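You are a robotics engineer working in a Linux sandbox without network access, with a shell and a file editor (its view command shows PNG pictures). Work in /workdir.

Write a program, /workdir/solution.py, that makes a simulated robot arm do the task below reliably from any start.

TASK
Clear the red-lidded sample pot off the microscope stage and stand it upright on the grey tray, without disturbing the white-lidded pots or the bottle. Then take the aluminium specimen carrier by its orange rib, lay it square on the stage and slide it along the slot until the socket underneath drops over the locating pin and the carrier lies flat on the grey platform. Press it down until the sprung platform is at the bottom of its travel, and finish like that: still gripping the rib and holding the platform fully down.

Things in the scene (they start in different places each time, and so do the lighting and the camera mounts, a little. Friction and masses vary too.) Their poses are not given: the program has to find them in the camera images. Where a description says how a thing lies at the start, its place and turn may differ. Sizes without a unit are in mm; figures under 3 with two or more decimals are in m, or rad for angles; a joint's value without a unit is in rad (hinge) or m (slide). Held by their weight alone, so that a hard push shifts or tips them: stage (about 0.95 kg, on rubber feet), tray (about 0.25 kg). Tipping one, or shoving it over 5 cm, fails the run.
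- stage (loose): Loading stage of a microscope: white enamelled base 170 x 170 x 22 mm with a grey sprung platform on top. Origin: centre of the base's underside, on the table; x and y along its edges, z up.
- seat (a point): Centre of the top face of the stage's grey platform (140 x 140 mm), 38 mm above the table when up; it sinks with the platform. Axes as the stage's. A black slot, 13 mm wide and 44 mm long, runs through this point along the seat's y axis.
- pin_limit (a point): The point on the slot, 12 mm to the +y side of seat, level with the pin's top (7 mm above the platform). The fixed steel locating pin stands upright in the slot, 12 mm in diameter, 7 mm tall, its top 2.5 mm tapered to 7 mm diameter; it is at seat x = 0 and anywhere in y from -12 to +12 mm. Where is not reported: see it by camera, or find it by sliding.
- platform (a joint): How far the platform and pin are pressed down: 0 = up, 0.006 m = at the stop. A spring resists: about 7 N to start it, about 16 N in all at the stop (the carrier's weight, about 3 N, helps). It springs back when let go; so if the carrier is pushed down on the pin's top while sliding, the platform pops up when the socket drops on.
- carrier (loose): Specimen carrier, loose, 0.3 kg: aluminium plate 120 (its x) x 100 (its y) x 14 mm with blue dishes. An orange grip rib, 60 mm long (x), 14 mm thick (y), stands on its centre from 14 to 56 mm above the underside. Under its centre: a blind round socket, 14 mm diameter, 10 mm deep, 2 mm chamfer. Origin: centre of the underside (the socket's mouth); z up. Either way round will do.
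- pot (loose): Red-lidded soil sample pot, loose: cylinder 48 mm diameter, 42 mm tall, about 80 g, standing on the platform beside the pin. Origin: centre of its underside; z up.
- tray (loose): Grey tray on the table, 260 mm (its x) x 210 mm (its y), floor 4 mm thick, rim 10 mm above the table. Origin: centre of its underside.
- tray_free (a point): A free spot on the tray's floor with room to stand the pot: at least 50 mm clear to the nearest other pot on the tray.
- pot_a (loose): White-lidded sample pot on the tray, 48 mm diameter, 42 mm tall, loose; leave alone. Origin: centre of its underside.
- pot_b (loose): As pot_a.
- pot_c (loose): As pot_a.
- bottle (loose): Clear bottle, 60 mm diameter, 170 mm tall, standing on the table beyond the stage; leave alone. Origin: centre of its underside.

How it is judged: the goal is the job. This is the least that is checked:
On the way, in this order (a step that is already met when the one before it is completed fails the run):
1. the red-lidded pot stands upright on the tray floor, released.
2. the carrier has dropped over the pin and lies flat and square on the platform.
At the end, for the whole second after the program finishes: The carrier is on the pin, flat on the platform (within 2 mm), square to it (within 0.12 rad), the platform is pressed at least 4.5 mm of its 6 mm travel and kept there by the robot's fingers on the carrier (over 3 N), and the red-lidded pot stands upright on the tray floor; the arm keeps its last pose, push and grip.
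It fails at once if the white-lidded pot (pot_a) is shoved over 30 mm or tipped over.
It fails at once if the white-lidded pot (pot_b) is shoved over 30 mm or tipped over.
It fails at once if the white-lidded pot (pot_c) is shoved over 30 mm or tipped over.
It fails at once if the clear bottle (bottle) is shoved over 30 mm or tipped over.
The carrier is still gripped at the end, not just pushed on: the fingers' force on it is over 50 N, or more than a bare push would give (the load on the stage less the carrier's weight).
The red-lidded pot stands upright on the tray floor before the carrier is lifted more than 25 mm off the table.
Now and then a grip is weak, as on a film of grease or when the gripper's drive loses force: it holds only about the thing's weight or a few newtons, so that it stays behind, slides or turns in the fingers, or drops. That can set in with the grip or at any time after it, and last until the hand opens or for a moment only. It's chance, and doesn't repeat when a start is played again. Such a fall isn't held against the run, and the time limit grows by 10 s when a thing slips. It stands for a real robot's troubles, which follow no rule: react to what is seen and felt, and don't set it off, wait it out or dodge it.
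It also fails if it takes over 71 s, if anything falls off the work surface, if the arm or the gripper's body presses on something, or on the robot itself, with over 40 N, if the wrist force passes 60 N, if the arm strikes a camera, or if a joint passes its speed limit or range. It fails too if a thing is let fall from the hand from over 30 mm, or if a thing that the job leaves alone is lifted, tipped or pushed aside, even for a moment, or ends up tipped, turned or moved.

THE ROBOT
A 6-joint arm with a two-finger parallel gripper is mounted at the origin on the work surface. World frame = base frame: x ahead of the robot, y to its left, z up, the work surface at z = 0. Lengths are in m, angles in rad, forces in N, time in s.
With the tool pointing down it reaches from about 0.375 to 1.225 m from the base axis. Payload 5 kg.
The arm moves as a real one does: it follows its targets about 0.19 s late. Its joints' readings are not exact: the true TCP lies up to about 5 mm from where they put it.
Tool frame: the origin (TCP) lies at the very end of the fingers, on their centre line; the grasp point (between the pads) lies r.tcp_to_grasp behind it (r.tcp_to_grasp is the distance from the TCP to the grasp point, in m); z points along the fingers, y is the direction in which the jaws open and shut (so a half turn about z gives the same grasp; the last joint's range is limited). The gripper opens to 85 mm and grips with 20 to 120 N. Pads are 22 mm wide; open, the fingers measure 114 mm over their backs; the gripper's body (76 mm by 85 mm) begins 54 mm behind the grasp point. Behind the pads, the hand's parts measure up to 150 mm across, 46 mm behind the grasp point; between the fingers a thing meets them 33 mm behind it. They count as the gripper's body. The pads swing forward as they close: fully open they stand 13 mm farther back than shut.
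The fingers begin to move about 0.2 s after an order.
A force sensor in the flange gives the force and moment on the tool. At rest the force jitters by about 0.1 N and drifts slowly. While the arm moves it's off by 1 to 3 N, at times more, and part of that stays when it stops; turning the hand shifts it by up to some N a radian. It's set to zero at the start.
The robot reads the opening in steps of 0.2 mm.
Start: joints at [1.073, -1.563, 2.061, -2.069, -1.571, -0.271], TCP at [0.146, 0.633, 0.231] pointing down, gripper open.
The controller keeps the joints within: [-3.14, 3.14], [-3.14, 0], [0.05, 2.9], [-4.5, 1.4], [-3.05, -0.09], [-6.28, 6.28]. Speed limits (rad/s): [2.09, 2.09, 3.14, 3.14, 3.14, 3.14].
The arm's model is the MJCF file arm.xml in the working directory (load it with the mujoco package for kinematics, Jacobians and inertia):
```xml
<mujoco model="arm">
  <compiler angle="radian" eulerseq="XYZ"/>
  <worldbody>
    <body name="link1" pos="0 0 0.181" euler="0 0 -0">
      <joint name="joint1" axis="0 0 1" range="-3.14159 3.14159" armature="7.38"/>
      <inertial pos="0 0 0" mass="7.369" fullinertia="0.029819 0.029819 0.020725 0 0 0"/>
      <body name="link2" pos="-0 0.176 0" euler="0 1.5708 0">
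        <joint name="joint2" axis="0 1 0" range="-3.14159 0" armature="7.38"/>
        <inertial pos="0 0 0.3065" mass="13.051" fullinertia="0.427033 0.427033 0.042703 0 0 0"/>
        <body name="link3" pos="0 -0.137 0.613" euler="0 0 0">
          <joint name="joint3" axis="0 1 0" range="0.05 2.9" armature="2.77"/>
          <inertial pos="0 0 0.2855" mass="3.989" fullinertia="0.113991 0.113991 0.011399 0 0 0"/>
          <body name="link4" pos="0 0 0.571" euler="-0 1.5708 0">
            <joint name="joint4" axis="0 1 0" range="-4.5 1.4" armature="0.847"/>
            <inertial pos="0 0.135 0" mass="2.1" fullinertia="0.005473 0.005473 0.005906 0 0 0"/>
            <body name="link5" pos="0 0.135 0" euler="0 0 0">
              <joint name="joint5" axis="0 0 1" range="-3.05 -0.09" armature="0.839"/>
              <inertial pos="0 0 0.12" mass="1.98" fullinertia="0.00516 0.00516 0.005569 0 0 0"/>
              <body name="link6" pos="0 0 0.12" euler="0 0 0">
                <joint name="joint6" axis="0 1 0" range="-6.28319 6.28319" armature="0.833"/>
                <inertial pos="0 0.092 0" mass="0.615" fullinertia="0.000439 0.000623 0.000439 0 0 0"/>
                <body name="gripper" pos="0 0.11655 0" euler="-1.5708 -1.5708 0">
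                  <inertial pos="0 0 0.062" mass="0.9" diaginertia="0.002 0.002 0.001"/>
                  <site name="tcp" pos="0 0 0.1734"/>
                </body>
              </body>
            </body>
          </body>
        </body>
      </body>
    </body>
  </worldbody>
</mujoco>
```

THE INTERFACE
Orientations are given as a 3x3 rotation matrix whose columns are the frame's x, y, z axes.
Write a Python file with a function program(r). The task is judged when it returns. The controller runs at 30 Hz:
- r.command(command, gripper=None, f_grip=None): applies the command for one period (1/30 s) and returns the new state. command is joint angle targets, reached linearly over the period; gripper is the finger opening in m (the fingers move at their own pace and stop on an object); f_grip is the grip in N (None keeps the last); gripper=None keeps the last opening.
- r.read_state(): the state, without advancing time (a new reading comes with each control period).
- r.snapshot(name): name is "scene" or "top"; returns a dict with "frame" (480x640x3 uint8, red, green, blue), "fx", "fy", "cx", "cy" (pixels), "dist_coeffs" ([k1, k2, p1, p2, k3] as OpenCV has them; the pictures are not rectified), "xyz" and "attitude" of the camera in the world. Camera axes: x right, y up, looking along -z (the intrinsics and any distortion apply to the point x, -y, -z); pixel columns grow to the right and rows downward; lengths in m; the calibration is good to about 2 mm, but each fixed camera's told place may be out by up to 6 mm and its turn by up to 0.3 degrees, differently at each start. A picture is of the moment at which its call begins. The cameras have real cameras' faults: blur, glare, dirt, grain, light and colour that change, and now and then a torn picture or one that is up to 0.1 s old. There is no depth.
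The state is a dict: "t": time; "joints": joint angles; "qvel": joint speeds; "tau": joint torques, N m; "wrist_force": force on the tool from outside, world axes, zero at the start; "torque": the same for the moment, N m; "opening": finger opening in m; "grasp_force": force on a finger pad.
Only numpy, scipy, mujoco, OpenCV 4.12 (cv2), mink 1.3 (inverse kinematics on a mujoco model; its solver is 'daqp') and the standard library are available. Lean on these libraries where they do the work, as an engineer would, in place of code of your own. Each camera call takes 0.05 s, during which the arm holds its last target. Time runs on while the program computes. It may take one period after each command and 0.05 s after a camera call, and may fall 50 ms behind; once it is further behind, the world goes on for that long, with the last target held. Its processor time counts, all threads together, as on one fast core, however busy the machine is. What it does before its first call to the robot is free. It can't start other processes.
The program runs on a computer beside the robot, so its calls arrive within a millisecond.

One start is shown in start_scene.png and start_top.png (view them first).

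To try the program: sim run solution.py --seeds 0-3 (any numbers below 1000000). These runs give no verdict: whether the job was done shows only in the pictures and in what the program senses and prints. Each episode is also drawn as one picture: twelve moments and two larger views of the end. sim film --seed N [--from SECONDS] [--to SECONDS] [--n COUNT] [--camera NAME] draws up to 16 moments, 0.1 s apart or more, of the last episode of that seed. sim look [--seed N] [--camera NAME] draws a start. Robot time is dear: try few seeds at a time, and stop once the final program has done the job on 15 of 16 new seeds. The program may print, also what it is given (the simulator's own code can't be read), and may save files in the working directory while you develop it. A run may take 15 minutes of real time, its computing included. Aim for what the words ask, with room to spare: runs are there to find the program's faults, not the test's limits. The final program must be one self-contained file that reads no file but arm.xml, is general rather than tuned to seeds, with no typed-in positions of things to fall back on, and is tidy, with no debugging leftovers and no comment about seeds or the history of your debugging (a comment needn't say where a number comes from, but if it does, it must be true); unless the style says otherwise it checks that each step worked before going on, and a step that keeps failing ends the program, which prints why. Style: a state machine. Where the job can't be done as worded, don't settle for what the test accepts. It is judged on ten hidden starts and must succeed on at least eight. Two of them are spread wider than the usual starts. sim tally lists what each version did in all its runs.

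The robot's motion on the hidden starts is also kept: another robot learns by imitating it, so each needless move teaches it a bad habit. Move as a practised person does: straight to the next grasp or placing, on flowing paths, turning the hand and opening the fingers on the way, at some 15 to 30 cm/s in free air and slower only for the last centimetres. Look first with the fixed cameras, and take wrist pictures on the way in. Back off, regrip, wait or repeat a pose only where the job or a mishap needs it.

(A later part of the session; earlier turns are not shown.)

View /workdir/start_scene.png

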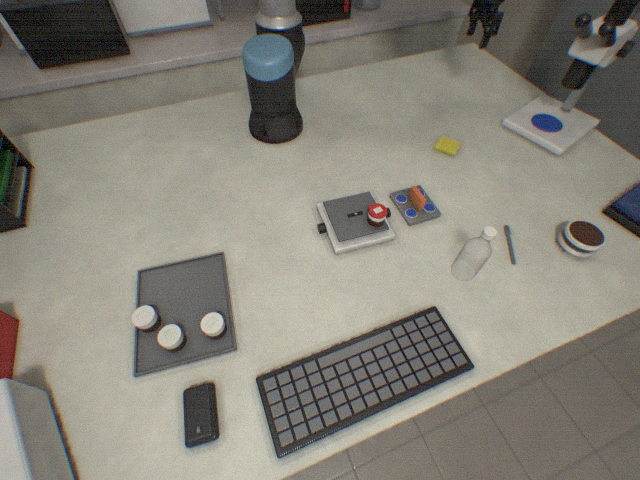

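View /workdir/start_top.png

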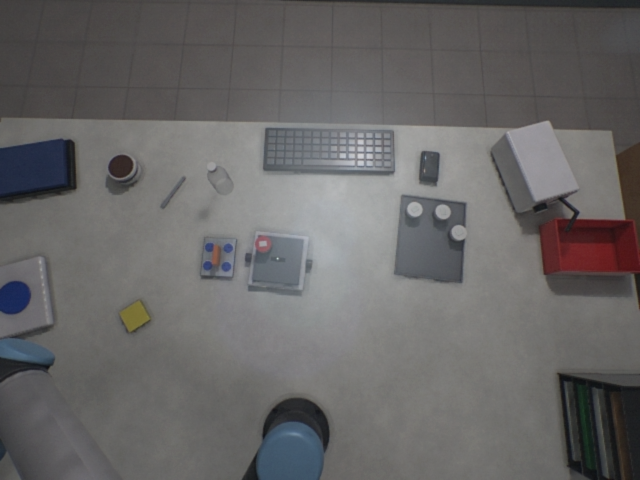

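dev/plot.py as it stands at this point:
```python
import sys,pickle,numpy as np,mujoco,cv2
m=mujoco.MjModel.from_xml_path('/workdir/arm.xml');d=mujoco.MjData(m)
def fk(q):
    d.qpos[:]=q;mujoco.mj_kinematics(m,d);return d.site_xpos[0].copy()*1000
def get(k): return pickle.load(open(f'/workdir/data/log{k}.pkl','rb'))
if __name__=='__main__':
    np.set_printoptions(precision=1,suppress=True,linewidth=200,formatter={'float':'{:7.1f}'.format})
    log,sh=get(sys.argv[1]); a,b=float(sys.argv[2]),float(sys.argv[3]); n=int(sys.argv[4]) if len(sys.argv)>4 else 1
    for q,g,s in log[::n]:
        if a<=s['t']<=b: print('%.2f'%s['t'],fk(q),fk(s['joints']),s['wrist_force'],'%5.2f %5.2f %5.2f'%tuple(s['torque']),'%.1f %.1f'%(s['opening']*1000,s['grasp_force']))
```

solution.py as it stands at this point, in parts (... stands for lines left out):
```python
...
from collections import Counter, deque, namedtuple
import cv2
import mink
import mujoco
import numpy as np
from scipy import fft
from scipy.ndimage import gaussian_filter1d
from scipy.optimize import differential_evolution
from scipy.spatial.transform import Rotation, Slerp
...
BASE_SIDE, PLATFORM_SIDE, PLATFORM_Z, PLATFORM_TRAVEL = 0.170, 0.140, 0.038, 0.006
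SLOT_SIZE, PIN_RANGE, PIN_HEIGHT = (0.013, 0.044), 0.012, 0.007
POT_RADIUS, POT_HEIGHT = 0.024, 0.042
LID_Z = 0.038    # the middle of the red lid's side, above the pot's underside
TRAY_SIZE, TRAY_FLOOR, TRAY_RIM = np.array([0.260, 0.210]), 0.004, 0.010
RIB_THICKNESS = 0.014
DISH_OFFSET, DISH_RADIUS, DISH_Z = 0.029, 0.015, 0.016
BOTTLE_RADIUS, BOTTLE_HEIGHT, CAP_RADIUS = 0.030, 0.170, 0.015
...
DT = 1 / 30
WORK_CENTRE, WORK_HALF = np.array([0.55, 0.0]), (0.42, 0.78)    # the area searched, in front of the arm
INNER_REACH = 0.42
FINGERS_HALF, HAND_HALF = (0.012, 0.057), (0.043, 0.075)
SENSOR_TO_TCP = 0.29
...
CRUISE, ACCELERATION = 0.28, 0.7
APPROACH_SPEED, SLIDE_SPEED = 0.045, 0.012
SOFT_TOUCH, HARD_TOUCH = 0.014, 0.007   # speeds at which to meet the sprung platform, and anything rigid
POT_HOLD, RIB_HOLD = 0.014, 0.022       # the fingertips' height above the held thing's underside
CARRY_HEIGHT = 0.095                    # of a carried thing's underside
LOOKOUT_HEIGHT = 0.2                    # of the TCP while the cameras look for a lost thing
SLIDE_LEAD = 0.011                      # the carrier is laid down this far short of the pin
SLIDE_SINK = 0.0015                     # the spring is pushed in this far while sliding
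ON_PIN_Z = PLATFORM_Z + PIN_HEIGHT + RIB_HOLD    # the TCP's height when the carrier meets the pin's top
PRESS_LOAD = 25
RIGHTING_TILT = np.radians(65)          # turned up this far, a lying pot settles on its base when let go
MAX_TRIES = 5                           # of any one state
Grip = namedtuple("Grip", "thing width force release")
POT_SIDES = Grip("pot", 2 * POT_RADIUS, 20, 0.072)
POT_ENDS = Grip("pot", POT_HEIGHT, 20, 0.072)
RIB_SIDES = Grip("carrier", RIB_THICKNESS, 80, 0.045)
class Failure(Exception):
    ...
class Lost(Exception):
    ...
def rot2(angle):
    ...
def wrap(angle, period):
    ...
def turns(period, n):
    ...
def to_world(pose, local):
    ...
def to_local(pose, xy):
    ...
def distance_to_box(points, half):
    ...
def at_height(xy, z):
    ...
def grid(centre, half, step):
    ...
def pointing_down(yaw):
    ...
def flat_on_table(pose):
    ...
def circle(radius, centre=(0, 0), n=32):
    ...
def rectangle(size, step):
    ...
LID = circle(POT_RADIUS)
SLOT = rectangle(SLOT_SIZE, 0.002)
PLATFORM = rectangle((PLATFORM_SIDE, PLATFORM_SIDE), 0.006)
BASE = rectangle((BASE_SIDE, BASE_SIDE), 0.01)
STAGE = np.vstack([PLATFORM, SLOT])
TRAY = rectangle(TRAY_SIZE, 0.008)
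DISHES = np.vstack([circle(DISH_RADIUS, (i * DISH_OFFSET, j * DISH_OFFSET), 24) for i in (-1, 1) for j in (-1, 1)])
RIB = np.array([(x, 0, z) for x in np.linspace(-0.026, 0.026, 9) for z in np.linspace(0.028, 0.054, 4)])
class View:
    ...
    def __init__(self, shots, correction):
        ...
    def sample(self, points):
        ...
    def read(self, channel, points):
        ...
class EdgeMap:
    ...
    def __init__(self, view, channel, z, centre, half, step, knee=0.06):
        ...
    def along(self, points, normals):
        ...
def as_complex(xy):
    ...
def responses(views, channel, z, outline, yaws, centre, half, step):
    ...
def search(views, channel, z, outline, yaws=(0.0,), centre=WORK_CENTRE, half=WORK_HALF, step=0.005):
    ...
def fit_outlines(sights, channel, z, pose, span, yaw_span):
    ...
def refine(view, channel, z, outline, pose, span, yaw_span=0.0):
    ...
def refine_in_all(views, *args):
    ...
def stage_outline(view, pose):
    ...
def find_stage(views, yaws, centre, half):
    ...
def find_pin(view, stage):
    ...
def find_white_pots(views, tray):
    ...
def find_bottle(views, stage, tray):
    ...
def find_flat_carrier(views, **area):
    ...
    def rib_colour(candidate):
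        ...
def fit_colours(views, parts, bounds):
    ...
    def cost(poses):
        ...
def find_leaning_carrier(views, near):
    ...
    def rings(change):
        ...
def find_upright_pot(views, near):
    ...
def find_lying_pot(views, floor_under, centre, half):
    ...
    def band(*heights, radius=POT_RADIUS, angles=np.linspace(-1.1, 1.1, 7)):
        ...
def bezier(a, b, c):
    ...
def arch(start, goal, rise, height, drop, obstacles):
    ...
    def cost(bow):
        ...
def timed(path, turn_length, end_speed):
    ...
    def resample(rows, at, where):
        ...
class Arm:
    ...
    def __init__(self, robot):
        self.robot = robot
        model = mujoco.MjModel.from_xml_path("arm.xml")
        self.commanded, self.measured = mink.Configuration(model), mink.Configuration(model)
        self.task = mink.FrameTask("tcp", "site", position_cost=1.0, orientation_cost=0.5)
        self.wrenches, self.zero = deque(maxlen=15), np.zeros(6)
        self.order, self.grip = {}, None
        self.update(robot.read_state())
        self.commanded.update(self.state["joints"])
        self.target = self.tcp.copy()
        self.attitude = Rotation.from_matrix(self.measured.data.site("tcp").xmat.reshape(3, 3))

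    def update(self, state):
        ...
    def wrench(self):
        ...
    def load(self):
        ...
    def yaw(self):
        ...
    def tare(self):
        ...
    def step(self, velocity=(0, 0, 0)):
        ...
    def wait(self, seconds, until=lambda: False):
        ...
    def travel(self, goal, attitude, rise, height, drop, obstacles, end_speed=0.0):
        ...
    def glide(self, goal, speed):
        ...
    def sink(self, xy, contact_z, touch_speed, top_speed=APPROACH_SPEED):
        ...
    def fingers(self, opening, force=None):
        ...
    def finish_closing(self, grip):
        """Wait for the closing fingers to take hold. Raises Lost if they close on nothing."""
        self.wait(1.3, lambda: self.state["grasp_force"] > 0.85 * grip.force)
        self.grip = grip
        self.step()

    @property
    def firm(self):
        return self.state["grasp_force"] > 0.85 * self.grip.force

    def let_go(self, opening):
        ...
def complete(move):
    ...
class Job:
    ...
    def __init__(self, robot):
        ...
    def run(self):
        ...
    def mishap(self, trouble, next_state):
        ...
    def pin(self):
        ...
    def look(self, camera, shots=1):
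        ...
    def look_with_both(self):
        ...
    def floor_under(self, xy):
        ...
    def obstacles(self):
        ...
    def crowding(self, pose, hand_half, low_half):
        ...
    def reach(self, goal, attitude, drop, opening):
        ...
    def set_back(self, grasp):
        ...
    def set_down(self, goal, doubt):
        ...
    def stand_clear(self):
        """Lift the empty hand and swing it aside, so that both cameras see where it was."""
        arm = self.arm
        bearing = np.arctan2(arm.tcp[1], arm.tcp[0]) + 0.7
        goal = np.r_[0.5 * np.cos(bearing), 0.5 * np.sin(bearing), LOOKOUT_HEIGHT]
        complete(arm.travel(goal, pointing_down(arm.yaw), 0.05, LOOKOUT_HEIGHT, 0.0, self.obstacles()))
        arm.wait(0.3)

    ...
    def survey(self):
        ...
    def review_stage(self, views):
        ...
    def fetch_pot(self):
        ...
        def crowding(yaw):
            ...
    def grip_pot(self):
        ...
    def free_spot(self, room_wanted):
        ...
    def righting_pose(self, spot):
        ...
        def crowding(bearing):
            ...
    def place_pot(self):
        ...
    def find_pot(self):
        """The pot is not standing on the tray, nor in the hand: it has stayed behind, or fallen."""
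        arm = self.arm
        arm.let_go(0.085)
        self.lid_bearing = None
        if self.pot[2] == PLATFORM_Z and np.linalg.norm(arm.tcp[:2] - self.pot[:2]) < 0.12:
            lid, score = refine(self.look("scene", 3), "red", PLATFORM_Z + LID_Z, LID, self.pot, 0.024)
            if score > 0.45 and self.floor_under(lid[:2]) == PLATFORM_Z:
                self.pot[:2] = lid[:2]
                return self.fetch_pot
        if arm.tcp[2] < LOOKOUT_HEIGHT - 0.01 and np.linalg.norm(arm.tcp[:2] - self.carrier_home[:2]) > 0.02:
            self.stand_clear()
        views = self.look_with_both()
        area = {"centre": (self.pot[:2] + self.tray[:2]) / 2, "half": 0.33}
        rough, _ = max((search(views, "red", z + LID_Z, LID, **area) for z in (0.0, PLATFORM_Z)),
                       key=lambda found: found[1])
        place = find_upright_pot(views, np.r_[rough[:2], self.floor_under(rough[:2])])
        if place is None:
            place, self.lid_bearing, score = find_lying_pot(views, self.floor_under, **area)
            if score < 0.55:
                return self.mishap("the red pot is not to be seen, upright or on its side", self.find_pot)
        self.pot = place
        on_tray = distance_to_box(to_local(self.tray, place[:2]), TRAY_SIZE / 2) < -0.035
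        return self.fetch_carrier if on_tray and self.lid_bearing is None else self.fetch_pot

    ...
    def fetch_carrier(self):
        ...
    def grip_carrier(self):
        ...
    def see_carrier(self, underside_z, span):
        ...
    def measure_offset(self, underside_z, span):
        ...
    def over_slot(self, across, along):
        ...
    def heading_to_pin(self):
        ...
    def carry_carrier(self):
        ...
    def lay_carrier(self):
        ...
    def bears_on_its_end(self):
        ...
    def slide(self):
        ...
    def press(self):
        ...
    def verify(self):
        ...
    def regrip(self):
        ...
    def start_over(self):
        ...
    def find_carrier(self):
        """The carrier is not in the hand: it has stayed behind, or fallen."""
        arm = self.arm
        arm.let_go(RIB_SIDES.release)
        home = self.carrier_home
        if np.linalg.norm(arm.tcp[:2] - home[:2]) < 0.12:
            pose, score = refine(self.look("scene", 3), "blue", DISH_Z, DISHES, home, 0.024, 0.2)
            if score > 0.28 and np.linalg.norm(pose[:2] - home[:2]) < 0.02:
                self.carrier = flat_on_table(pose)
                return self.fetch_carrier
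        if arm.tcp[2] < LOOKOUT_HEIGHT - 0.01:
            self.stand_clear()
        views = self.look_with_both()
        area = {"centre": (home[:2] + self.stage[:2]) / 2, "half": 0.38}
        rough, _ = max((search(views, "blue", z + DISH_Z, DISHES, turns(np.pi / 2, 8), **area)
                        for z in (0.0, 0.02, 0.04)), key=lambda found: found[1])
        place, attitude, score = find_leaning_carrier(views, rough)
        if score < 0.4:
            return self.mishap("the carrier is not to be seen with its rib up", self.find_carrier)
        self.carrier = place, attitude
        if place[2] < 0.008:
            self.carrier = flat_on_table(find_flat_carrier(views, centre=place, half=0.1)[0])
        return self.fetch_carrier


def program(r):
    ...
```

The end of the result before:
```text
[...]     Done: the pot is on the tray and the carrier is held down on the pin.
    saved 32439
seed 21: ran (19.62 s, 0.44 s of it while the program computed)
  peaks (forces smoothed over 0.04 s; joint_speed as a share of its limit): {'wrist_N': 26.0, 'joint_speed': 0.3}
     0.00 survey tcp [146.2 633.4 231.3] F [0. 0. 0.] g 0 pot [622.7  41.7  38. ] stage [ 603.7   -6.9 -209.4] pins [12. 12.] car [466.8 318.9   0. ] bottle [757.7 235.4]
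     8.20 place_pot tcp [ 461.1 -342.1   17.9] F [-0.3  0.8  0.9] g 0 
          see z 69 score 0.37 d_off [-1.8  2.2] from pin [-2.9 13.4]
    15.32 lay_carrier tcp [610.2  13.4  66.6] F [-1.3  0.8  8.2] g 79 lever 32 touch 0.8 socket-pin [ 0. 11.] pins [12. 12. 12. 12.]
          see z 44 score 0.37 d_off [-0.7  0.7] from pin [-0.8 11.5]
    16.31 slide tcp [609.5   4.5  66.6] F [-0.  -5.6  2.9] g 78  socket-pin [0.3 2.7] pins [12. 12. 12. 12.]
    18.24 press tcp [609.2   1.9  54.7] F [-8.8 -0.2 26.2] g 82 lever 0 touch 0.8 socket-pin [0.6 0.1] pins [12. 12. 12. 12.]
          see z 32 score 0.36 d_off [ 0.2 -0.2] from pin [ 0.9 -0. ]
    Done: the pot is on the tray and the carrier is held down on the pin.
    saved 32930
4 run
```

```bash
cd /workdir/dev; python plot.py 32439 4.0 8.5 4; cd ..; sim film --seed 35 --from 3.5 --to 14 --n 16
```

View /workdir/pics/part_0_35.png

```text
4.07 [  422.0    62.9    52.0] [  422.0    62.9    52.2] [   -1.1     0.5     0.3]  0.02  0.03 -0.01 63.5 0.0
4.20 [  422.0    62.9    52.0] [  422.1    62.9    52.1] [   -3.1     1.5     6.9]  0.19  0.55  0.01 47.2 25.3
4.33 [  422.0    62.9    55.5] [  422.1    62.9    52.3] [   -1.4     0.8    -0.2]  0.00  0.00 -0.01 47.2 24.7
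4.47 [  422.0    62.9    70.8] [  421.8    62.9    55.3] [   -1.8     0.5    -2.3]  0.02  0.07  0.01 47.2 24.7
4.60 [  423.0    56.5    90.1] [  421.9    62.8    67.1] [   -2.1     0.9    -2.2]  0.09  0.07  0.02 47.4 21.1
4.73 [  426.8    31.2   101.5] [  423.1    56.8    83.7] [   -2.0     2.2    -1.1]  0.21  0.09  0.02 47.4 19.5
4.87 [  432.2    -4.7   107.1] [  426.4    37.0    96.6] [   -1.8     2.2    -0.6]  0.17  0.07  0.01 47.4 19.4
5.00 [  437.8   -41.2   108.9] [  431.4     6.0   104.3] [   -0.8     2.0    -1.3]  0.09  0.05  0.02 47.4 19.4
5.13 [  443.3   -77.8   109.0] [  436.9   -29.1   107.7] [   -2.2     0.9    -0.6]  0.06  0.04  0.01 47.4 19.4
5.27 [  448.9  -114.4   109.0] [  442.4   -65.3   108.7] [   -1.3     1.4    -0.6]  0.03  0.03  0.01 47.4 19.4
5.40 [  454.4  -151.0   109.0] [  447.9  -101.7   109.0] [   -1.5     0.3    -1.3]  0.03  0.05  0.01 47.4 19.4
5.53 [  460.0  -187.7   108.9] [  453.4  -138.3   109.1] [   -1.6     1.0    -0.7]  0.04  0.02  0.02 47.4 19.4
5.67 [  465.5  -224.2   106.9] [  458.9  -174.9   109.0] [   -0.7     1.5     0.6]  0.05  0.03  0.01 47.4 19.4
5.80 [  470.9  -259.8    99.6] [  464.4  -211.5   107.4] [   -1.6     1.2     0.1]  0.03  0.02  0.03 47.4 19.4
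5.93 [  475.1  -287.2    84.8] [  469.8  -247.1   101.5] [   -1.8     0.1     0.0] -0.05  0.04  0.02 47.4 19.4
6.07 [  477.0  -299.7    64.5] [  474.1  -276.4    89.1] [   -1.2    -0.1    -0.1] -0.15 -0.00  0.01 47.4 19.4
6.20 [  477.2  -301.2    47.6] [  476.4  -293.4    71.1] [   -1.2    -0.3    -1.4] -0.15  0.01  0.01 47.4 19.4
6.33 [  477.2  -301.2    38.0] [  477.0  -299.3    53.9] [   -1.3     0.1    -0.6] -0.05  0.02  0.00 47.4 19.4
6.47 [  477.2  -301.2    32.0] [  477.1  -300.7    42.1] [   -1.5     0.7     0.1]  0.01  0.02  0.02 47.4 19.4
6.60 [  477.2  -301.2    26.0] [  477.2  -301.0    34.5] [   -1.2     0.5    -0.6] -0.00  0.02  0.00 47.4 19.4
6.73 [  477.2  -301.2    21.6] [  477.2  -301.1    28.1] [   -1.7     0.5    -0.6]  0.01  0.04  0.01 47.4 19.4
6.87 [  477.2  -301.2    20.0] [  477.1  -301.1    23.3] [   -1.5     1.2    -0.8]  0.02  0.03  0.01 47.4 19.4
7.00 [  477.2  -301.2    19.0] [  477.1  -301.1    20.8] [   -1.7     1.2    -0.1]  0.02  0.05  0.01 47.4 19.4
7.13 [  477.2  -301.2    18.1] [  477.2  -301.1    19.4] [   -1.0     0.6     0.1]  0.01  0.00 -0.00 47.4 19.4
7.27 [  477.2  -301.2    17.2] [  477.2  -301.1    18.4] [   -1.1     0.8    -0.3]  0.01  0.01  0.01 47.4 19.4
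7.40 [  477.2  -301.2    16.2] [  477.2  -301.2    17.5] [   -1.2     1.1     2.6]  0.15  0.09 -0.00 47.4 19.5
7.53 [  477.2  -301.2    15.3] [  477.2  -301.2    16.6] [   -1.5     1.3     2.2]  0.19  0.08 -0.00 47.4 19.5
7.67 [  477.2  -301.2    14.4] [  477.3  -301.2    15.7] [   -1.6     1.5     2.2]  0.20  0.09  0.00 47.4 19.5
7.80 [  477.2  -301.2    13.4] [  477.3  -301.2    14.7] [   -1.4     1.6     2.7]  0.21  0.09  0.00 47.6 19.5
7.93 [  477.2  -301.2    12.5] [  477.3  -301.2    13.8] [   -1.7     1.7     2.0]  0.21  0.11  0.02 47.6 19.5
8.07 [  477.2  -301.2    14.1] [  477.2  -301.2    13.4] [   -1.9     1.0    -1.2]  0.03  0.05  0.01 47.6 19.2
8.20 [  477.2  -301.2    14.1] [  477.2  -301.2    13.9] [   -1.9     0.9    -0.3]  0.02  0.07 -0.00 55.8 0.0
8.33 [  477.2  -301.2    17.7] [  477.2  -301.2    14.2] [   -2.1     1.3    -1.0]  0.03  0.07  0.01 71.8 0.0
8.47 [  477.2  -301.2    33.1] [  477.1  -301.1    17.4] [   -1.6     0.8    -1.1]  0.00  0.04  0.01 72.0 0.0
picture: /workdir/pics/part_1_35.png
```

```text
The path /workdir/pics/part_0_35.png does not exist. Please provide a valid path.
```

View /workdir/pics/part_1_35.png

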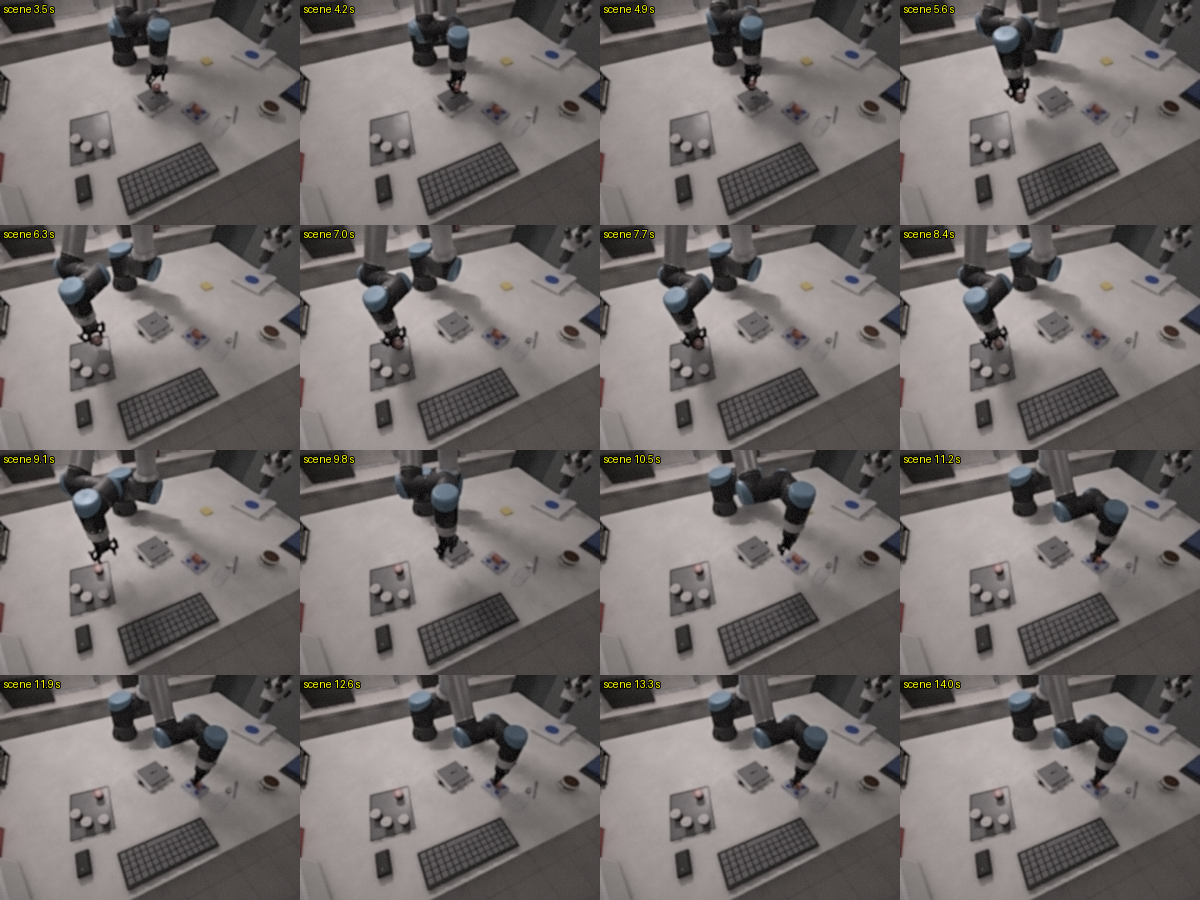

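```bash
cd /workdir; python - <<'E'
s=open('solution.py').read()
def rep(a,b):
    global s
    assert s.count(a)==1,(s.count(a),a)
    s=s.replace(a,b)
rep("self.order, self.grip = {}, None","self.order, self.grip, self.full_force = {}, None, 0.0")
rep("        self.grip = grip\n        self.step()\n","        self.grip = grip\n        self.step()\n        self.full_force = max(grip.force, self.state[\"grasp_force\"])\n")
rep('return self.state["grasp_force"] > 0.85 * self.grip.force','return self.state["grasp_force"] > 0.85 * self.full_force')
rep('''        if arm.tcp[2] < LOOKOUT_HEIGHT - 0.01 and np.linalg.norm(arm.tcp[:2] - self.carrier_home[:2]) > 0.02:
            self.stand_clear()
''','''        self.stand_clear()
''')
rep('''        if arm.tcp[2] < LOOKOUT_HEIGHT - 0.01:
            self.stand_clear()
''','''        self.stand_clear()
''')
rep('''        bearing = np.arctan2(arm.tcp[1], arm.tcp[0]) + 0.7
        goal = np.r_[0.5 * np.cos(bearing), 0.5 * np.sin(bearing), LOOKOUT_HEIGHT]
        complete(arm.travel(goal, pointing_down(arm.yaw), 0.05, LOOKOUT_HEIGHT, 0.0, self.obstacles()))
''','''        bearing = min(np.arctan2(arm.tcp[1], arm.tcp[0]) + 0.7, 1.35)
        goal = np.r_[0.5 * np.cos(bearing), 0.5 * np.sin(bearing), LOOKOUT_HEIGHT]
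        if np.linalg.norm(goal - arm.target) > 0.01:
            complete(arm.travel(goal, pointing_down(arm.yaw), 0.05, LOOKOUT_HEIGHT, 0.0, self.obstacles()))
''')
open('solution.py','w').write(s)
E
sed -n '345,$p' solution.py
```

```text
            total -= weight * sum(np.tanh(view.read(channel, world) / 0.4).mean(axis=1) for view in views)
        return total / len(views)

    best = differential_evolution(cost, bounds, strategy="rand1bin", mutation=(0.3, 0.7), recombination=0.9,
                                  popsize=12, maxiter=90, tol=0.002, polish=False, vectorized=True,
                                  updating="deferred", seed=np.random.default_rng(0))
    return best.x[:3], Rotation.from_euler("xyz", best.x[3:]), -best.fun


def find_leaning_carrier(views, near):
    """The full pose of a carrier that may lean on something."""
    def rings(change):
        return at_height(DISHES[::2, :2] + change * DISHES[::2, 2:], DISH_Z)

    parts = [("blue", rings(-0.003), 1.0), ("blue", rings(-0.009), 0.5), ("blue", rings(0.003), -1.0),
             ("orange", RIB, 1.0)]
    bounds = [(near[0] - 0.03, near[0] + 0.03), (near[1] - 0.03, near[1] + 0.03), (-0.005, 0.055),
              (-0.6, 0.6), (-0.6, 0.6), (-np.pi / 2, np.pi / 2)]
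    return fit_colours(views, parts, bounds)


def find_upright_pot(views, near):
    """The place of the red pot if it stands upright near the given one, or None.

    The top view decides: seen from the side, the lid of a lying pot can look like that of an upright one.
    """
    lids, scores = zip(*(refine(view, "red", near[2] + LID_Z, LID, np.r_[near[:2], 0], 0.016) for view in views))
    agree = np.linalg.norm(lids[0] - lids[1]) < 0.008 and scores[1] > 0.45
    if scores[0] < (0.2 if agree else 0.42):
        return None
    return np.r_[(np.mean(lids, axis=0) if agree else lids[0])[:2], near[2]]


def find_lying_pot(views, floor_under, centre, half):
    """The place of a pot lying on its side, the bearing of its lid, and the score of the fit."""
    def band(*heights, radius=POT_RADIUS, angles=np.linspace(-1.1, 1.1, 7)):
        return np.array([(h - POT_HEIGHT / 2, radius * np.sin(a), radius * np.cos(a)) for h in heights for a in angles])

    beside = band(0.006, 0.016, 0.038, radius=POT_RADIUS + 0.006, angles=(-1.6, 1.6))
    parts = [("red", band(0.037, 0.040), 1.0), ("orange", band(0.004, 0.010, 0.017), 1.0),
             ("red", band(0.025, 0.029), -0.7), ("red", beside, -0.5)]
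    xy = grid(centre, half, 0.003)
    red = views[0].read("red", at_height(xy, 1.5 * POT_RADIUS))
    _, _, stats, centres = cv2.connectedComponentsWithStats((red > 0.35).astype(np.uint8))
    best = (None, None, 0.0)
    for cells, (column, row) in zip(stats[:, cv2.CC_STAT_AREA], centres):
        if 10 < cells < 300:
            x, y = xy[0, 0] + 0.003 * np.array([row, column])
            floor = floor_under(np.array([x, y]))
            z = floor + POT_RADIUS
            bounds = [(x - 0.03, x + 0.03), (y - 0.03, y + 0.03), (z - 0.001, z + 0.001),
                      (-0.01, 0.01), (-0.01, 0.01), (-4, 4)]
            middle, attitude, score = fit_colours(views, parts, bounds)
            best = max(best, (np.r_[middle[:2], floor], attitude.as_euler("xyz")[2], score), key=lambda fit: fit[2])
    return best


# ---------------------------------------------------------------- motion

def bezier(a, b, c):
    t = np.linspace(0, 1, 25)[:, None]
    return (1 - t) ** 2 * np.asarray(a) + 2 * t * (1 - t) * np.asarray(b) + t ** 2 * np.asarray(c)


def arch(start, goal, rise, height, drop, obstacles):
    """A path that rises, crosses at a height and drops, bowed just enough to pass (centre, radius) obstacles.

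    Its rows are x, y, z and the share of the hand's turn that is done by then.
    """
    span = goal[:2] - start[:2]
    length = max(np.linalg.norm(span), 1e-6)
    corner = min(0.12 / length, 0.5)
    first = max(height, start[2])
    slope = height - first
    up = bezier((0, min(start[2] + rise, first)), (0, first), (corner, first + slope * corner))
    down = bezier((1 - corner, height - slope * corner), (1, height), (1, min(goal[2] + drop, height)))
    share, z = np.vstack([(0, start[2]), up, np.linspace(up[-1], down[0], 40)[1:-1], down, (1, goal[2])]).T
    line = start[:2] + share[:, None] * span
    sideways = (4 * share * (1 - share))[:, None] * np.array([-span[1], span[0]]) / length

    def cost(bow):
        intrusion = 0
        for centre, radius in obstacles:
            distance = np.linalg.norm(line + bow * sideways - centre, axis=1)
            intrusion += max(0, min(radius, distance[0], distance[-1]) - distance.min())
        return abs(bow) + 10 * intrusion

    bow = min(np.linspace(-0.3, 0.3, 31) * length, key=cost)
    return np.c_[line + bow * sideways, z, share * share * (3 - 2 * share)]


def timed(path, turn_length, end_speed):
    """The path resampled at the control rate, within the limits of speed and acceleration.

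    The hand's turn counts as a move of turn_length.
    """
    def resample(rows, at, where):
        return np.column_stack([np.interp(where, at, column) for column in rows.T])

    distance = np.r_[0, np.cumsum(np.linalg.norm(np.diff(path, axis=0) * [1, 1, 1, turn_length], axis=1))]
    even, step = np.linspace(0, distance[-1], max(5, int(distance[-1] / 0.002)), retstep=True)
    path = resample(path, distance, even)
    bend = np.gradient(np.gradient(path[:, :3], step, axis=0), step, axis=0)
    bend = np.linalg.norm(gaussian_filter1d(bend, 3, axis=0), axis=1)
    squared = np.minimum(CRUISE ** 2, 1.5 * ACCELERATION / (bend + 1e-6))
    squared[0], squared[-1] = 0, end_speed ** 2
    gain = 2 * ACCELERATION * even
    squared = np.minimum.accumulate(squared - gain) + gain
    squared = np.minimum.accumulate((squared + 0.6 * gain)[::-1])[::-1] - 0.6 * gain
    speed = np.sqrt(np.maximum(squared, 0))
    time = np.r_[0, np.cumsum(2 * step / (speed[1:] + speed[:-1]))]
    return resample(path, time, np.linspace(0, time[-1], int(np.ceil(time[-1] / DT)) + 1)[1:])


class Arm:
    """Cartesian targets and force readings on top of the joint interface."""

    def __init__(self, robot):
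        self.robot = robot
        model = mujoco.MjModel.from_xml_path("arm.xml")
        self.commanded, self.measured = mink.Configuration(model), mink.Configuration(model)
        self.task = mink.FrameTask("tcp", "site", position_cost=1.0, orientation_cost=0.5)
        self.wrenches, self.zero = deque(maxlen=15), np.zeros(6)
        self.order, self.grip, self.full_force = {}, None, 0.0
        self.update(robot.read_state())
        self.commanded.update(self.state["joints"])
        self.target = self.tcp.copy()
        self.attitude = Rotation.from_matrix(self.measured.data.site("tcp").xmat.reshape(3, 3))

    def update(self, state):
        self.state = state
        self.measured.update(state["joints"])
        self.tcp = self.measured.data.site("tcp").xpos.copy()
        self.wrenches.append(np.r_[state["wrist_force"], state["torque"]])

    @property
    def wrench(self):
        """Force and moment since the last tare."""
        return self.wrenches[-1] - self.zero

    @property
    def load(self):
        return self.wrench[2]

    @property
    def yaw(self):
        x_axis = self.attitude.apply([1, 0, 0])
        return np.arctan2(x_axis[1], x_axis[0])

    def tare(self):
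        self.zero = np.median(self.wrenches, axis=0)

    def step(self, velocity=(0, 0, 0)):
        """One control period. Raises Lost if a held thing has left the fingers."""
        self.target = self.target + DT * np.asarray(velocity)
        self.task.set_target(mink.SE3.from_rotation_and_translation(
            mink.SO3.from_matrix(self.attitude.as_matrix()), self.target))
        for _ in range(2):
            self.commanded.integrate_inplace(mink.solve_ik(self.commanded, [self.task], 1.0, "daqp", 1e-8), 1.0)
        order, self.order = self.order, {}
        self.update(self.robot.command(self.commanded.q, **order))
        if self.grip and abs(self.state["opening"] - self.grip.width) > 0.006:
            grip, self.grip = self.grip, None
            raise Lost(grip.thing)

    def wait(self, seconds, until=lambda: False):
        for _ in range(round(seconds / DT)):
            self.step()
            if until():
                break

    def travel(self, goal, attitude, rise, height, drop, obstacles, end_speed=0.0):
        """Move along an arch, turning on the way; yields the share done after each step."""
        turn = Slerp([0, 1], Rotation.concatenate([self.attitude, attitude]))
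        tilt = np.linalg.norm(attitude.apply([0, 0, 1]) - self.attitude.apply([0, 0, 1]))
        turn_length = 0.001 + 0.13 * (attitude * self.attitude.inv()).magnitude() + 0.15 * tilt
        for row in timed(arch(self.target, goal, rise, height, drop, obstacles), turn_length, end_speed):
            self.target, self.attitude = row[:3], turn(np.clip(row[3], 0, 1))
            self.step()
            yield row[3]

    def glide(self, goal, speed):
        """Move along a short straight line; yields after each step."""
        steps = max(1, round(np.linalg.norm(goal - self.target) / speed / DT))
        velocity = (goal - self.target) / steps / DT
        for _ in range(steps):
            yield self.step(velocity)

    def sink(self, xy, contact_z, touch_speed, top_speed=APPROACH_SPEED):
        """One step down, closing in on xy and slowing to the touch speed just above the expected contact."""
        speed = np.clip(touch_speed + 6 * (self.target[2] - contact_z - 0.002), touch_speed, top_speed)
        self.step(np.r_[8 * (xy - self.target[:2]), -speed])

    def fingers(self, opening, force=None):
        """Order an opening; it goes out with the next step."""
        self.order = {"gripper": opening, "f_grip": force}

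    def finish_closing(self, grip):
        """Wait for the closing fingers to take hold. Raises Lost if they close on nothing."""
        self.wait(1.3, lambda: self.state["grasp_force"] > 0.85 * grip.force)
        self.grip = grip
        self.step()
        self.full_force = max(grip.force, self.state["grasp_force"])

    @property
    def firm(self):
        return self.state["grasp_force"] > 0.85 * self.full_force

    def let_go(self, opening):
        self.grip = None
        self.fingers(opening)
        self.wait(1.0, lambda: self.state["opening"] > opening - 0.012)


def complete(move):
    for _ in move:
        pass


# ---------------------------------------------------------------- the job

class Job:
    """The state machine: each state is a method that returns the next state, or None when done.

    With no mishap it runs: survey, fetch_pot, grip_pot, place_pot, fetch_carrier, grip_carrier,
    carry_carrier, lay_carrier, slide, press, verify.
    """

    def __init__(self, robot):
        self.robot, self.arm = robot, Arm(robot)
        self.corrections = {"top": np.zeros(3), "scene": np.zeros(3)}    # to the cameras' told places
        self.eye = None                  # the scene camera's place
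        self.trouble = None
        # The layout.
        self.stage = self.tray = self.carrier_home = None    # x, y, yaw
        self.pin_sightings = []          # along the slot
        self.white_pots = self.bottle = None
        self.pot = None                  # x, y and the height of what it rests on
        self.lid_bearing = None          # if the pot lies on its side
        self.pot_grip = None
        self.carrier = None              # position and attitude, when out of the hand
        # The carrier in the hand.
        self.offset = np.zeros(2)        # from the TCP, as the joints tell it, to the carrier in the scene view
        self.touch_z = None              # the TCP's height with the carrier's underside level with the pin's top
        self.seated = False

    def run(self):
        state, tries = self.survey, Counter()
        while state:
            tries[state] += 1
            if tries[state] > MAX_TRIES:
                raise Failure(f"{state.__name__} keeps failing: {self.trouble}")
            try:
                state = state()
            except Lost as lost:
                state = self.mishap(f"the {lost} is not in the hand",
                                    self.find_pot if str(lost) == "pot" else self.find_carrier)

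    def mishap(self, trouble, next_state):
        self.trouble = trouble
        print(f"{self.arm.state['t']:.1f} s: {trouble}")
        return next_state

    # ------------------------------------------------------------ shared helpers

    @property
    def pin(self):
        return np.median(self.pin_sightings)

    def look(self, camera, shots=1):
        return View([self.robot.snapshot(camera) for _ in range(shots)], self.corrections[camera])

    def look_with_both(self):
        return [self.look("top", 3), self.look("scene", 3)]

    def floor_under(self, xy):
        if distance_to_box(to_local(self.stage, xy), PLATFORM_SIDE / 2) < 0:
            return PLATFORM_Z
        return TRAY_FLOOR if distance_to_box(to_local(self.tray, xy), TRAY_SIZE / 2) < 0 else 0.0

    def obstacles(self):
        """What the TCP's path keeps away from: the arm's own base, the bottle and the white pots."""
        return [(np.zeros(2), INNER_REACH), (self.bottle, BOTTLE_RADIUS + 0.11)] + [(p, 0.07) for p in self.white_pots]

    def crowding(self, pose, hand_half, low_half):
        """By how much a hand at the pose (x, y, yaw) lacks room, given its half sizes overall and low down."""
        things = [(self.bottle[None], BOTTLE_RADIUS + 0.03, hand_half), (self.white_pots, POT_RADIUS + 0.015, low_half)]
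        if self.floor_under(pose[:2]) < PLATFORM_Z:
            things.append((to_world(self.stage, BASE[:, :2]), 0.015, low_half))
        return sum(max(0, room - distance_to_box(to_local(pose, xy), half).min()) for xy, room, half in things)

    def reach(self, goal, attitude, drop, opening):
        """Take the empty hand to a grasp; False if it meets something on the way down."""
        arm = self.arm
        height = max(0.10, goal[2] + drop + 0.04)
        for done in arm.travel(goal, attitude, 0.035, height, drop, self.obstacles()):
            if done > 0.1 and opening:
                arm.fingers(opening)
                opening = None
            if done < 0.95:
                arm.tare()
            elif arm.load > 12:
                arm.target = arm.tcp + [0, 0, 0.005]
                return False
        return True

    def set_back(self, grasp):
        """Lower a weakly held thing to where it was taken from, and open the fingers round it."""
        arm = self.arm
        arm.target[2] = arm.tcp[2]
        arm.tare()
        while arm.tcp[2] > grasp[2] + 0.001 and arm.load < 12:
            arm.sink(grasp[:2], grasp[2], HARD_TOUCH, SOFT_TOUCH if arm.firm else APPROACH_SPEED)
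        arm.target[2] = max(arm.tcp[2], grasp[2])
        arm.let_go(arm.grip.release)
        complete(arm.glide(grasp, APPROACH_SPEED))

    def set_down(self, goal, doubt):
        """Lower the held thing until it is felt to rest, which may be up to doubt above the goal, and let go."""
        arm = self.arm
        arm.tare()
        while arm.load < 4 and arm.tcp[2] > goal[2] - 0.004:
< truncated lines 323-389 >
...lf.pot + [0, 0, POT_HOLD], pointing_down(yaw), 0.038, 0.085):
            return self.mishap("the fingers met something above the pot", self.find_pot)
        return self.grip_pot

    def grip_pot(self):
        arm = self.arm
        arm.fingers(0.0, self.pot_grip.force)
        arm.finish_closing(self.pot_grip)
        if not arm.firm:
            arm.let_go(self.pot_grip.release)
            return self.mishap("the grip on the pot is weak", self.grip_pot)
        return self.place_pot

    def free_spot(self, room_wanted):
        """The nearest place on the tray that is well clear of the rim and the other pots."""
        spots = to_world(self.tray, grid((0, 0), TRAY_SIZE / 2 - 0.055, 0.005).reshape(-1, 2))
        room = np.linalg.norm(spots[:, None] - self.white_pots, axis=2).min(axis=1)
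        shortfall = np.maximum(room_wanted - room, 0) + np.maximum(INNER_REACH - np.linalg.norm(spots, axis=1), 0)
        return spots[np.argmin(np.linalg.norm(spots - self.pot[:2], axis=1) + 10 * shortfall)]

    def righting_pose(self, spot):
        """The TCP's place and attitude that stand a lying pot on the rim of its base, ready to settle on the spot."""
        def crowding(bearing):
            behind = to_world(np.r_[spot, bearing], [-0.09, 0])
            return self.crowding(np.r_[behind, bearing], (0.2, HAND_HALF[1]), (0.09, HAND_HALF[1]))

        bearing = min(np.arctan2(spot[1], spot[0]) + np.array([np.pi / 2, -np.pi / 2]), key=crowding)
        lean = Rotation.from_euler("yz", [-RIGHTING_TILT, bearing])
        rim = np.r_[to_world(np.r_[spot, bearing], [POT_RADIUS, 0]), TRAY_FLOOR]
        return rim + lean.apply([POT_HEIGHT / 2, 0, POT_HOLD]), lean * pointing_down(self.arm.yaw - self.lid_bearing)

    def place_pot(self):
        arm = self.arm
        lying = self.lid_bearing is not None
        spot = self.free_spot(0.135 if lying else 0.115)
        goal, attitude = np.r_[spot, TRAY_FLOOR + POT_HOLD], arm.attitude
        if lying and self.pot_grip == POT_SIDES:
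            goal, attitude = self.righting_pose(spot)
        grasp, doubt = arm.target.copy(), 0.008 if lying else 0.0
        for done in arm.travel(goal + [0, 0, 0.02], attitude, 0.025, CARRY_HEIGHT + POT_HOLD, 0.015,
                               self.obstacles(), APPROACH_SPEED):
            if not arm.firm:
                if np.linalg.norm((arm.tcp - grasp)[:2]) < 0.005:
                    self.set_back(grasp)
                    return self.mishap("the grip on the pot gave way", self.grip_pot)
                doubt = 0.022    # it may hang lower in the fingers now
            if doubt and done > 0.9999:
                break
        self.set_down(goal, doubt)
        self.pot = np.r_[spot, TRAY_FLOOR]
        return self.find_pot if self.pot_grip == POT_ENDS else self.fetch_carrier

    def find_pot(self):
        """The pot is not standing on the tray, nor in the hand: it has stayed behind, or fallen."""
        arm = self.arm
        arm.let_go(0.085)
        self.lid_bearing = None
        if self.pot[2] == PLATFORM_Z and np.linalg.norm(arm.tcp[:2] - self.pot[:2]) < 0.12:
            lid, score = refine(self.look("scene", 3), "red", PLATFORM_Z + LID_Z, LID, self.pot, 0.024)
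            if score > 0.45 and self.floor_under(lid[:2]) == PLATFORM_Z:
                self.pot[:2] = lid[:2]
                return self.fetch_pot
        self.stand_clear()
        views = self.look_with_both()
        area = {"centre": (self.pot[:2] + self.tray[:2]) / 2, "half": 0.33}
        rough, _ = max((search(views, "red", z + LID_Z, LID, **area) for z in (0.0, PLATFORM_Z)),
                       key=lambda found: found[1])
        place = find_upright_pot(views, np.r_[rough[:2], self.floor_under(rough[:2])])
        if place is None:
            place, self.lid_bearing, score = find_lying_pot(views, self.floor_under, **area)
            if score < 0.55:
                return self.mishap("the red pot is not to be seen, upright or on its side", self.find_pot)
        self.pot = place
        on_tray = distance_to_box(to_local(self.tray, place[:2]), TRAY_SIZE / 2) < -0.035
        return self.fetch_carrier if on_tray and self.lid_bearing is None else self.fetch_pot

    # ------------------------------------------------------------ the carrier

    def fetch_carrier(self):
        place, attitude = self.carrier
        hand = min((attitude * pointing_down(yaw) for yaw in (0, np.pi)),
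                   key=lambda hand: (hand * self.arm.attitude.inv()).magnitude())
        opening = RIB_SIDES.release if place[2] == 0 else 0.065
        if not self.reach(place + attitude.apply([0, 0, RIB_HOLD]), hand, 0.045, opening):
            return self.mishap("the fingers met something above the rib", self.find_carrier)
        return self.grip_carrier

    def grip_carrier(self):
        """While the fingers close, check the pot on the tray and take a clear look at the stage."""
        arm = self.arm
        arm.fingers(0.0, RIB_SIDES.force)
        arm.step()
        if np.linalg.norm(arm.tcp[:2] - self.stage[:2]) > 0.15:    # else the arm hides the stage and the tray
            views = self.look_with_both()
            if find_upright_pot(views, self.pot) is None:
                return self.mishap("the pot is not standing where it was put", self.find_pot)
            self.review_stage(views)
        arm.finish_closing(RIB_SIDES)
        if not arm.firm:
            arm.let_go(RIB_SIDES.release)
            return self.mishap("the grip on the rib is weak", self.grip_carrier)
        return self.carry_carrier

    def see_carrier(self, underside_z, span):
        """Where the scene camera sees the held carrier, given its height; None if it does not."""
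        guess = np.r_[self.arm.tcp[:2] + self.offset, self.arm.yaw]
        for shots in (1, 3):
            pose, score = refine(self.look("scene", shots), "blue", underside_z + DISH_Z, DISHES, guess, span)
            if score > 0.17:
                return pose[:2]
        return None

    def measure_offset(self, underside_z, span):
        seen = self.see_carrier(underside_z, span)
        if seen is not None:
            self.offset = seen - self.arm.tcp[:2]

    def over_slot(self, across, along):
        """The TCP's place that puts the socket at a point of the platform."""
        return to_world(self.stage, [across, along]) - self.offset

    def heading_to_pin(self):
        """The socket's place along the slot, and the way (+1 or -1) from there to the pin."""
        along = to_local(self.stage, self.arm.tcp[:2] + self.offset)[1]
        return along, 1 if self.pin > along else -1

    def carry_carrier(self):
        """Bring the carrier square to just above the pin's level, lining it up with the slot on the way down."""
        arm = self.arm
        self.offset, self.seated = np.zeros(2), False
        landing = self.pin - self.heading_to_pin()[1] * SLIDE_LEAD
        square = pointing_down(arm.yaw + wrap(self.stage[2] - arm.yaw, np.pi))
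        grasp = arm.target.copy()
        for _ in arm.travel(np.r_[self.over_slot(0, landing), ON_PIN_Z + 0.028], square, 0.04,
                            CARRY_HEIGHT + RIB_HOLD, 0.0, self.obstacles(), APPROACH_SPEED):
            if not arm.firm and np.linalg.norm((arm.tcp - grasp)[:2]) < 0.005:
                self.set_back(grasp)
                return self.mishap("the grip on the rib gave way", self.grip_carrier)
        arm.tare()
        lined_up = False
        while arm.load < 5 and arm.tcp[2] > ON_PIN_Z + 0.003:
            if not lined_up and arm.tcp[2] < ON_PIN_Z + 0.024:
                self.measure_offset(arm.tcp[2] - RIB_HOLD, 0.014)
                lined_up = True
            arm.sink(self.over_slot(0, landing), ON_PIN_Z, SOFT_TOUCH)
        if arm.load < 2.5:
            arm.tare()
        return self.lay_carrier

    def lay_carrier(self):
        """Bring the carrier to bear on the pin, with the spring pushed in a little."""
        arm = self.arm
        while arm.tcp[2] > ON_PIN_Z - 0.02:
            if arm.load < 5:
                arm.step([0, 0, -SOFT_TOUCH])
                continue
            self.touch_z = arm.tcp[2]
            arm.target[2] = self.touch_z - SLIDE_SINK
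            arm.wait(0.13)
            if arm.load > 5.5:
                if self.touch_z > ON_PIN_Z - 0.6 * PIN_HEIGHT:
                    return self.slide
                self.touch_z += PIN_HEIGHT    # it has gone straight over the pin and met the platform
                return self.press
        raise Failure("the carrier met nothing where the stage should be")

    def bears_on_its_end(self):
        """Whether the load acts near an end of the carrier, as it does when it has turned in the fingers."""
        arm = self.arm
        moment = arm.wrench[3:] - np.cross([0, 0, -SENSOR_TO_TCP - RIB_HOLD], arm.wrench[:3])
        return abs(moment @ arm.attitude.apply([0, 1, 0])) > 0.04 * arm.load

    def slide(self):
        """Slide along the slot until the pin springs up into the socket; after a miss, try beside it."""
        arm = self.arm
        if self.touch_z > ON_PIN_Z + 0.003 and self.bears_on_its_end():
            return self.mishap("the carrier has turned in the fingers", self.regrip)
        resting_load = min(arm.load, 8.5)
        self.measure_offset(PLATFORM_Z + PIN_HEIGHT - SLIDE_SINK, 0.018)
        along, heading = self.heading_to_pin()
        end = heading * (PIN_RANGE + 0.003)
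        course = [(0, along + 0.003 * heading), (0, end), (0, -end),
                  (0.005, -end), (0.005, end), (-0.005, end), (-0.005, -end)]
        drag = deque([0.0], maxlen=8)
        for point in course:
            for _ in arm.glide(np.r_[self.over_slot(*point), arm.target[2]], SLIDE_SPEED):
                if arm.load < resting_load - 3:
                    return self.press
                drag.append(np.linalg.norm(arm.wrench[:2]))
                if min(drag) > 5.5:    # more than friction: the pin is in the socket and pulls the stage along
                    arm.target[:2] = arm.tcp[:2]
                    return self.press
        return self.mishap("the socket did not drop over the pin", self.start_over)

    def press(self):
        """Go down over the pin, yielding to it sideways, and push the platform to its stop."""
        arm = self.arm
        steady = 0
        for _ in range(round(7 / DT)):
            if arm.load < 11:
                side = arm.wrench[:2]
                give = 0.0005 * side * max(0, 1 - 2.0 / (np.linalg.norm(side) + 1e-6))
                arm.step(np.r_[give, -0.012])
            else:
                arm.step([0, 0, 0.00022 * (arm.load - PRESS_LOAD)])
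            steady = steady + 1 if abs(arm.load - PRESS_LOAD) < 4 else 0
            if steady == 6:
                return self.verify
        return self.mishap("the platform did not come to its stop", self.regrip)

    def verify(self):
        """The carrier is seated if it is seen at the pin, or has sunk by the pin's height besides the travel."""
        arm = self.arm
        seen = self.see_carrier(PLATFORM_Z - PLATFORM_TRAVEL, 0.012)
        hand_sank = self.touch_z - arm.tcp[2] > PLATFORM_TRAVEL + 0.65 * PIN_HEIGHT
        if seen is None:
            self.seated = self.seated or (hand_sank and arm.firm)
        else:
            # A carrier that has slid up in the fingers instead of sinking appears farther from the camera.
            sight = (seen - self.eye[:2]) / (self.eye[2] - PLATFORM_Z)
            slid_up = (seen - arm.tcp[:2] - self.offset) @ sight / (sight @ sight)
            from_pin = np.linalg.norm(seen - to_world(self.stage, [0, self.pin]))
            self.seated = from_pin < (0.0055 if self.seated else 0.003) or (hand_sank and slid_up < PIN_HEIGHT / 2)
        arm.step()
        if not self.seated:
            return self.mishap("the carrier is not down over the pin", self.regrip)
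        if not arm.firm:
            return self.mishap("the grip on the rib is weak", self.regrip)
        if self.bears_on_its_end():
            return self.mishap("the carrier is not flat on the platform", self.regrip)
        if arm.load < PRESS_LOAD - 5:
            return self.mishap("the push has slackened", self.press)
        return None

    def regrip(self):
        """Ease off, let the carrier settle on the stage, and take the rib afresh."""
        arm = self.arm
        for _ in arm.glide(arm.target + [0, 0, 0.015], SOFT_TOUCH):
            if arm.load < 8:
                break
        arm.target[2] = arm.tcp[2]
        arm.let_go(0.036)
        complete(arm.glide(np.r_[arm.target[:2], ON_PIN_Z - (PIN_HEIGHT if self.seated else 0)], APPROACH_SPEED))
        arm.fingers(0.0, RIB_SIDES.force)
        arm.finish_closing(RIB_SIDES)
        if not arm.firm:
            return self.mishap("the grip on the rib is weak", self.regrip)
        return self.press if self.seated else self.lay_carrier

    def start_over(self):
        """Put the carrier back where it lay, for a fresh grip and a clear look at the stage."""
        arm = self.arm
        grasp = np.r_[self.carrier_home[:2], RIB_HOLD]
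        goal = grasp + [0, 0, self.touch_z - ON_PIN_Z]
        attitude = pointing_down(arm.yaw + wrap(self.carrier_home[2] - arm.yaw, np.pi))
        complete(arm.travel(goal + [0, 0, 0.03], attitude, 0.02, CARRY_HEIGHT + RIB_HOLD, 0.02, self.obstacles()))
        self.set_down(goal, 0.02)
        self.carrier = flat_on_table(self.carrier_home)
        complete(arm.glide(grasp, APPROACH_SPEED))
        return self.grip_carrier

    def find_carrier(self):
        """The carrier is not in the hand: it has stayed behind, or fallen."""
        arm = self.arm
        arm.let_go(RIB_SIDES.release)
        home = self.carrier_home
        if np.linalg.norm(arm.tcp[:2] - home[:2]) < 0.12:
            pose, score = refine(self.look("scene", 3), "blue", DISH_Z, DISHES, home, 0.024, 0.2)
            if score > 0.28 and np.linalg.norm(pose[:2] - home[:2]) < 0.02:
                self.carrier = flat_on_table(pose)
                return self.fetch_carrier
        self.stand_clear()
        views = self.look_with_both()
        area = {"centre": (home[:2] + self.stage[:2]) / 2, "half": 0.38}
        rough, _ = max((search(views, "blue", z + DISH_Z, DISHES, turns(np.pi / 2, 8), **area)
                        for z in (0.0, 0.02, 0.04)), key=lambda found: found[1])
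        place, attitude, score = find_leaning_carrier(views, rough)
        if score < 0.4:
            return self.mishap("the carrier is not to be seen with its rib up", self.find_carrier)
        self.carrier = place, attitude
        if place[2] < 0.008:
            self.carrier = flat_on_table(find_flat_carrier(views, centre=place, half=0.1)[0])
        return self.fetch_carrier


def program(r):
    try:
        Job(r).run()
        print("Done: the pot is on the tray and the carrier is held down on the pin.")
    except Failure as failure:
        print(f"Stopped: {failure}.")
```

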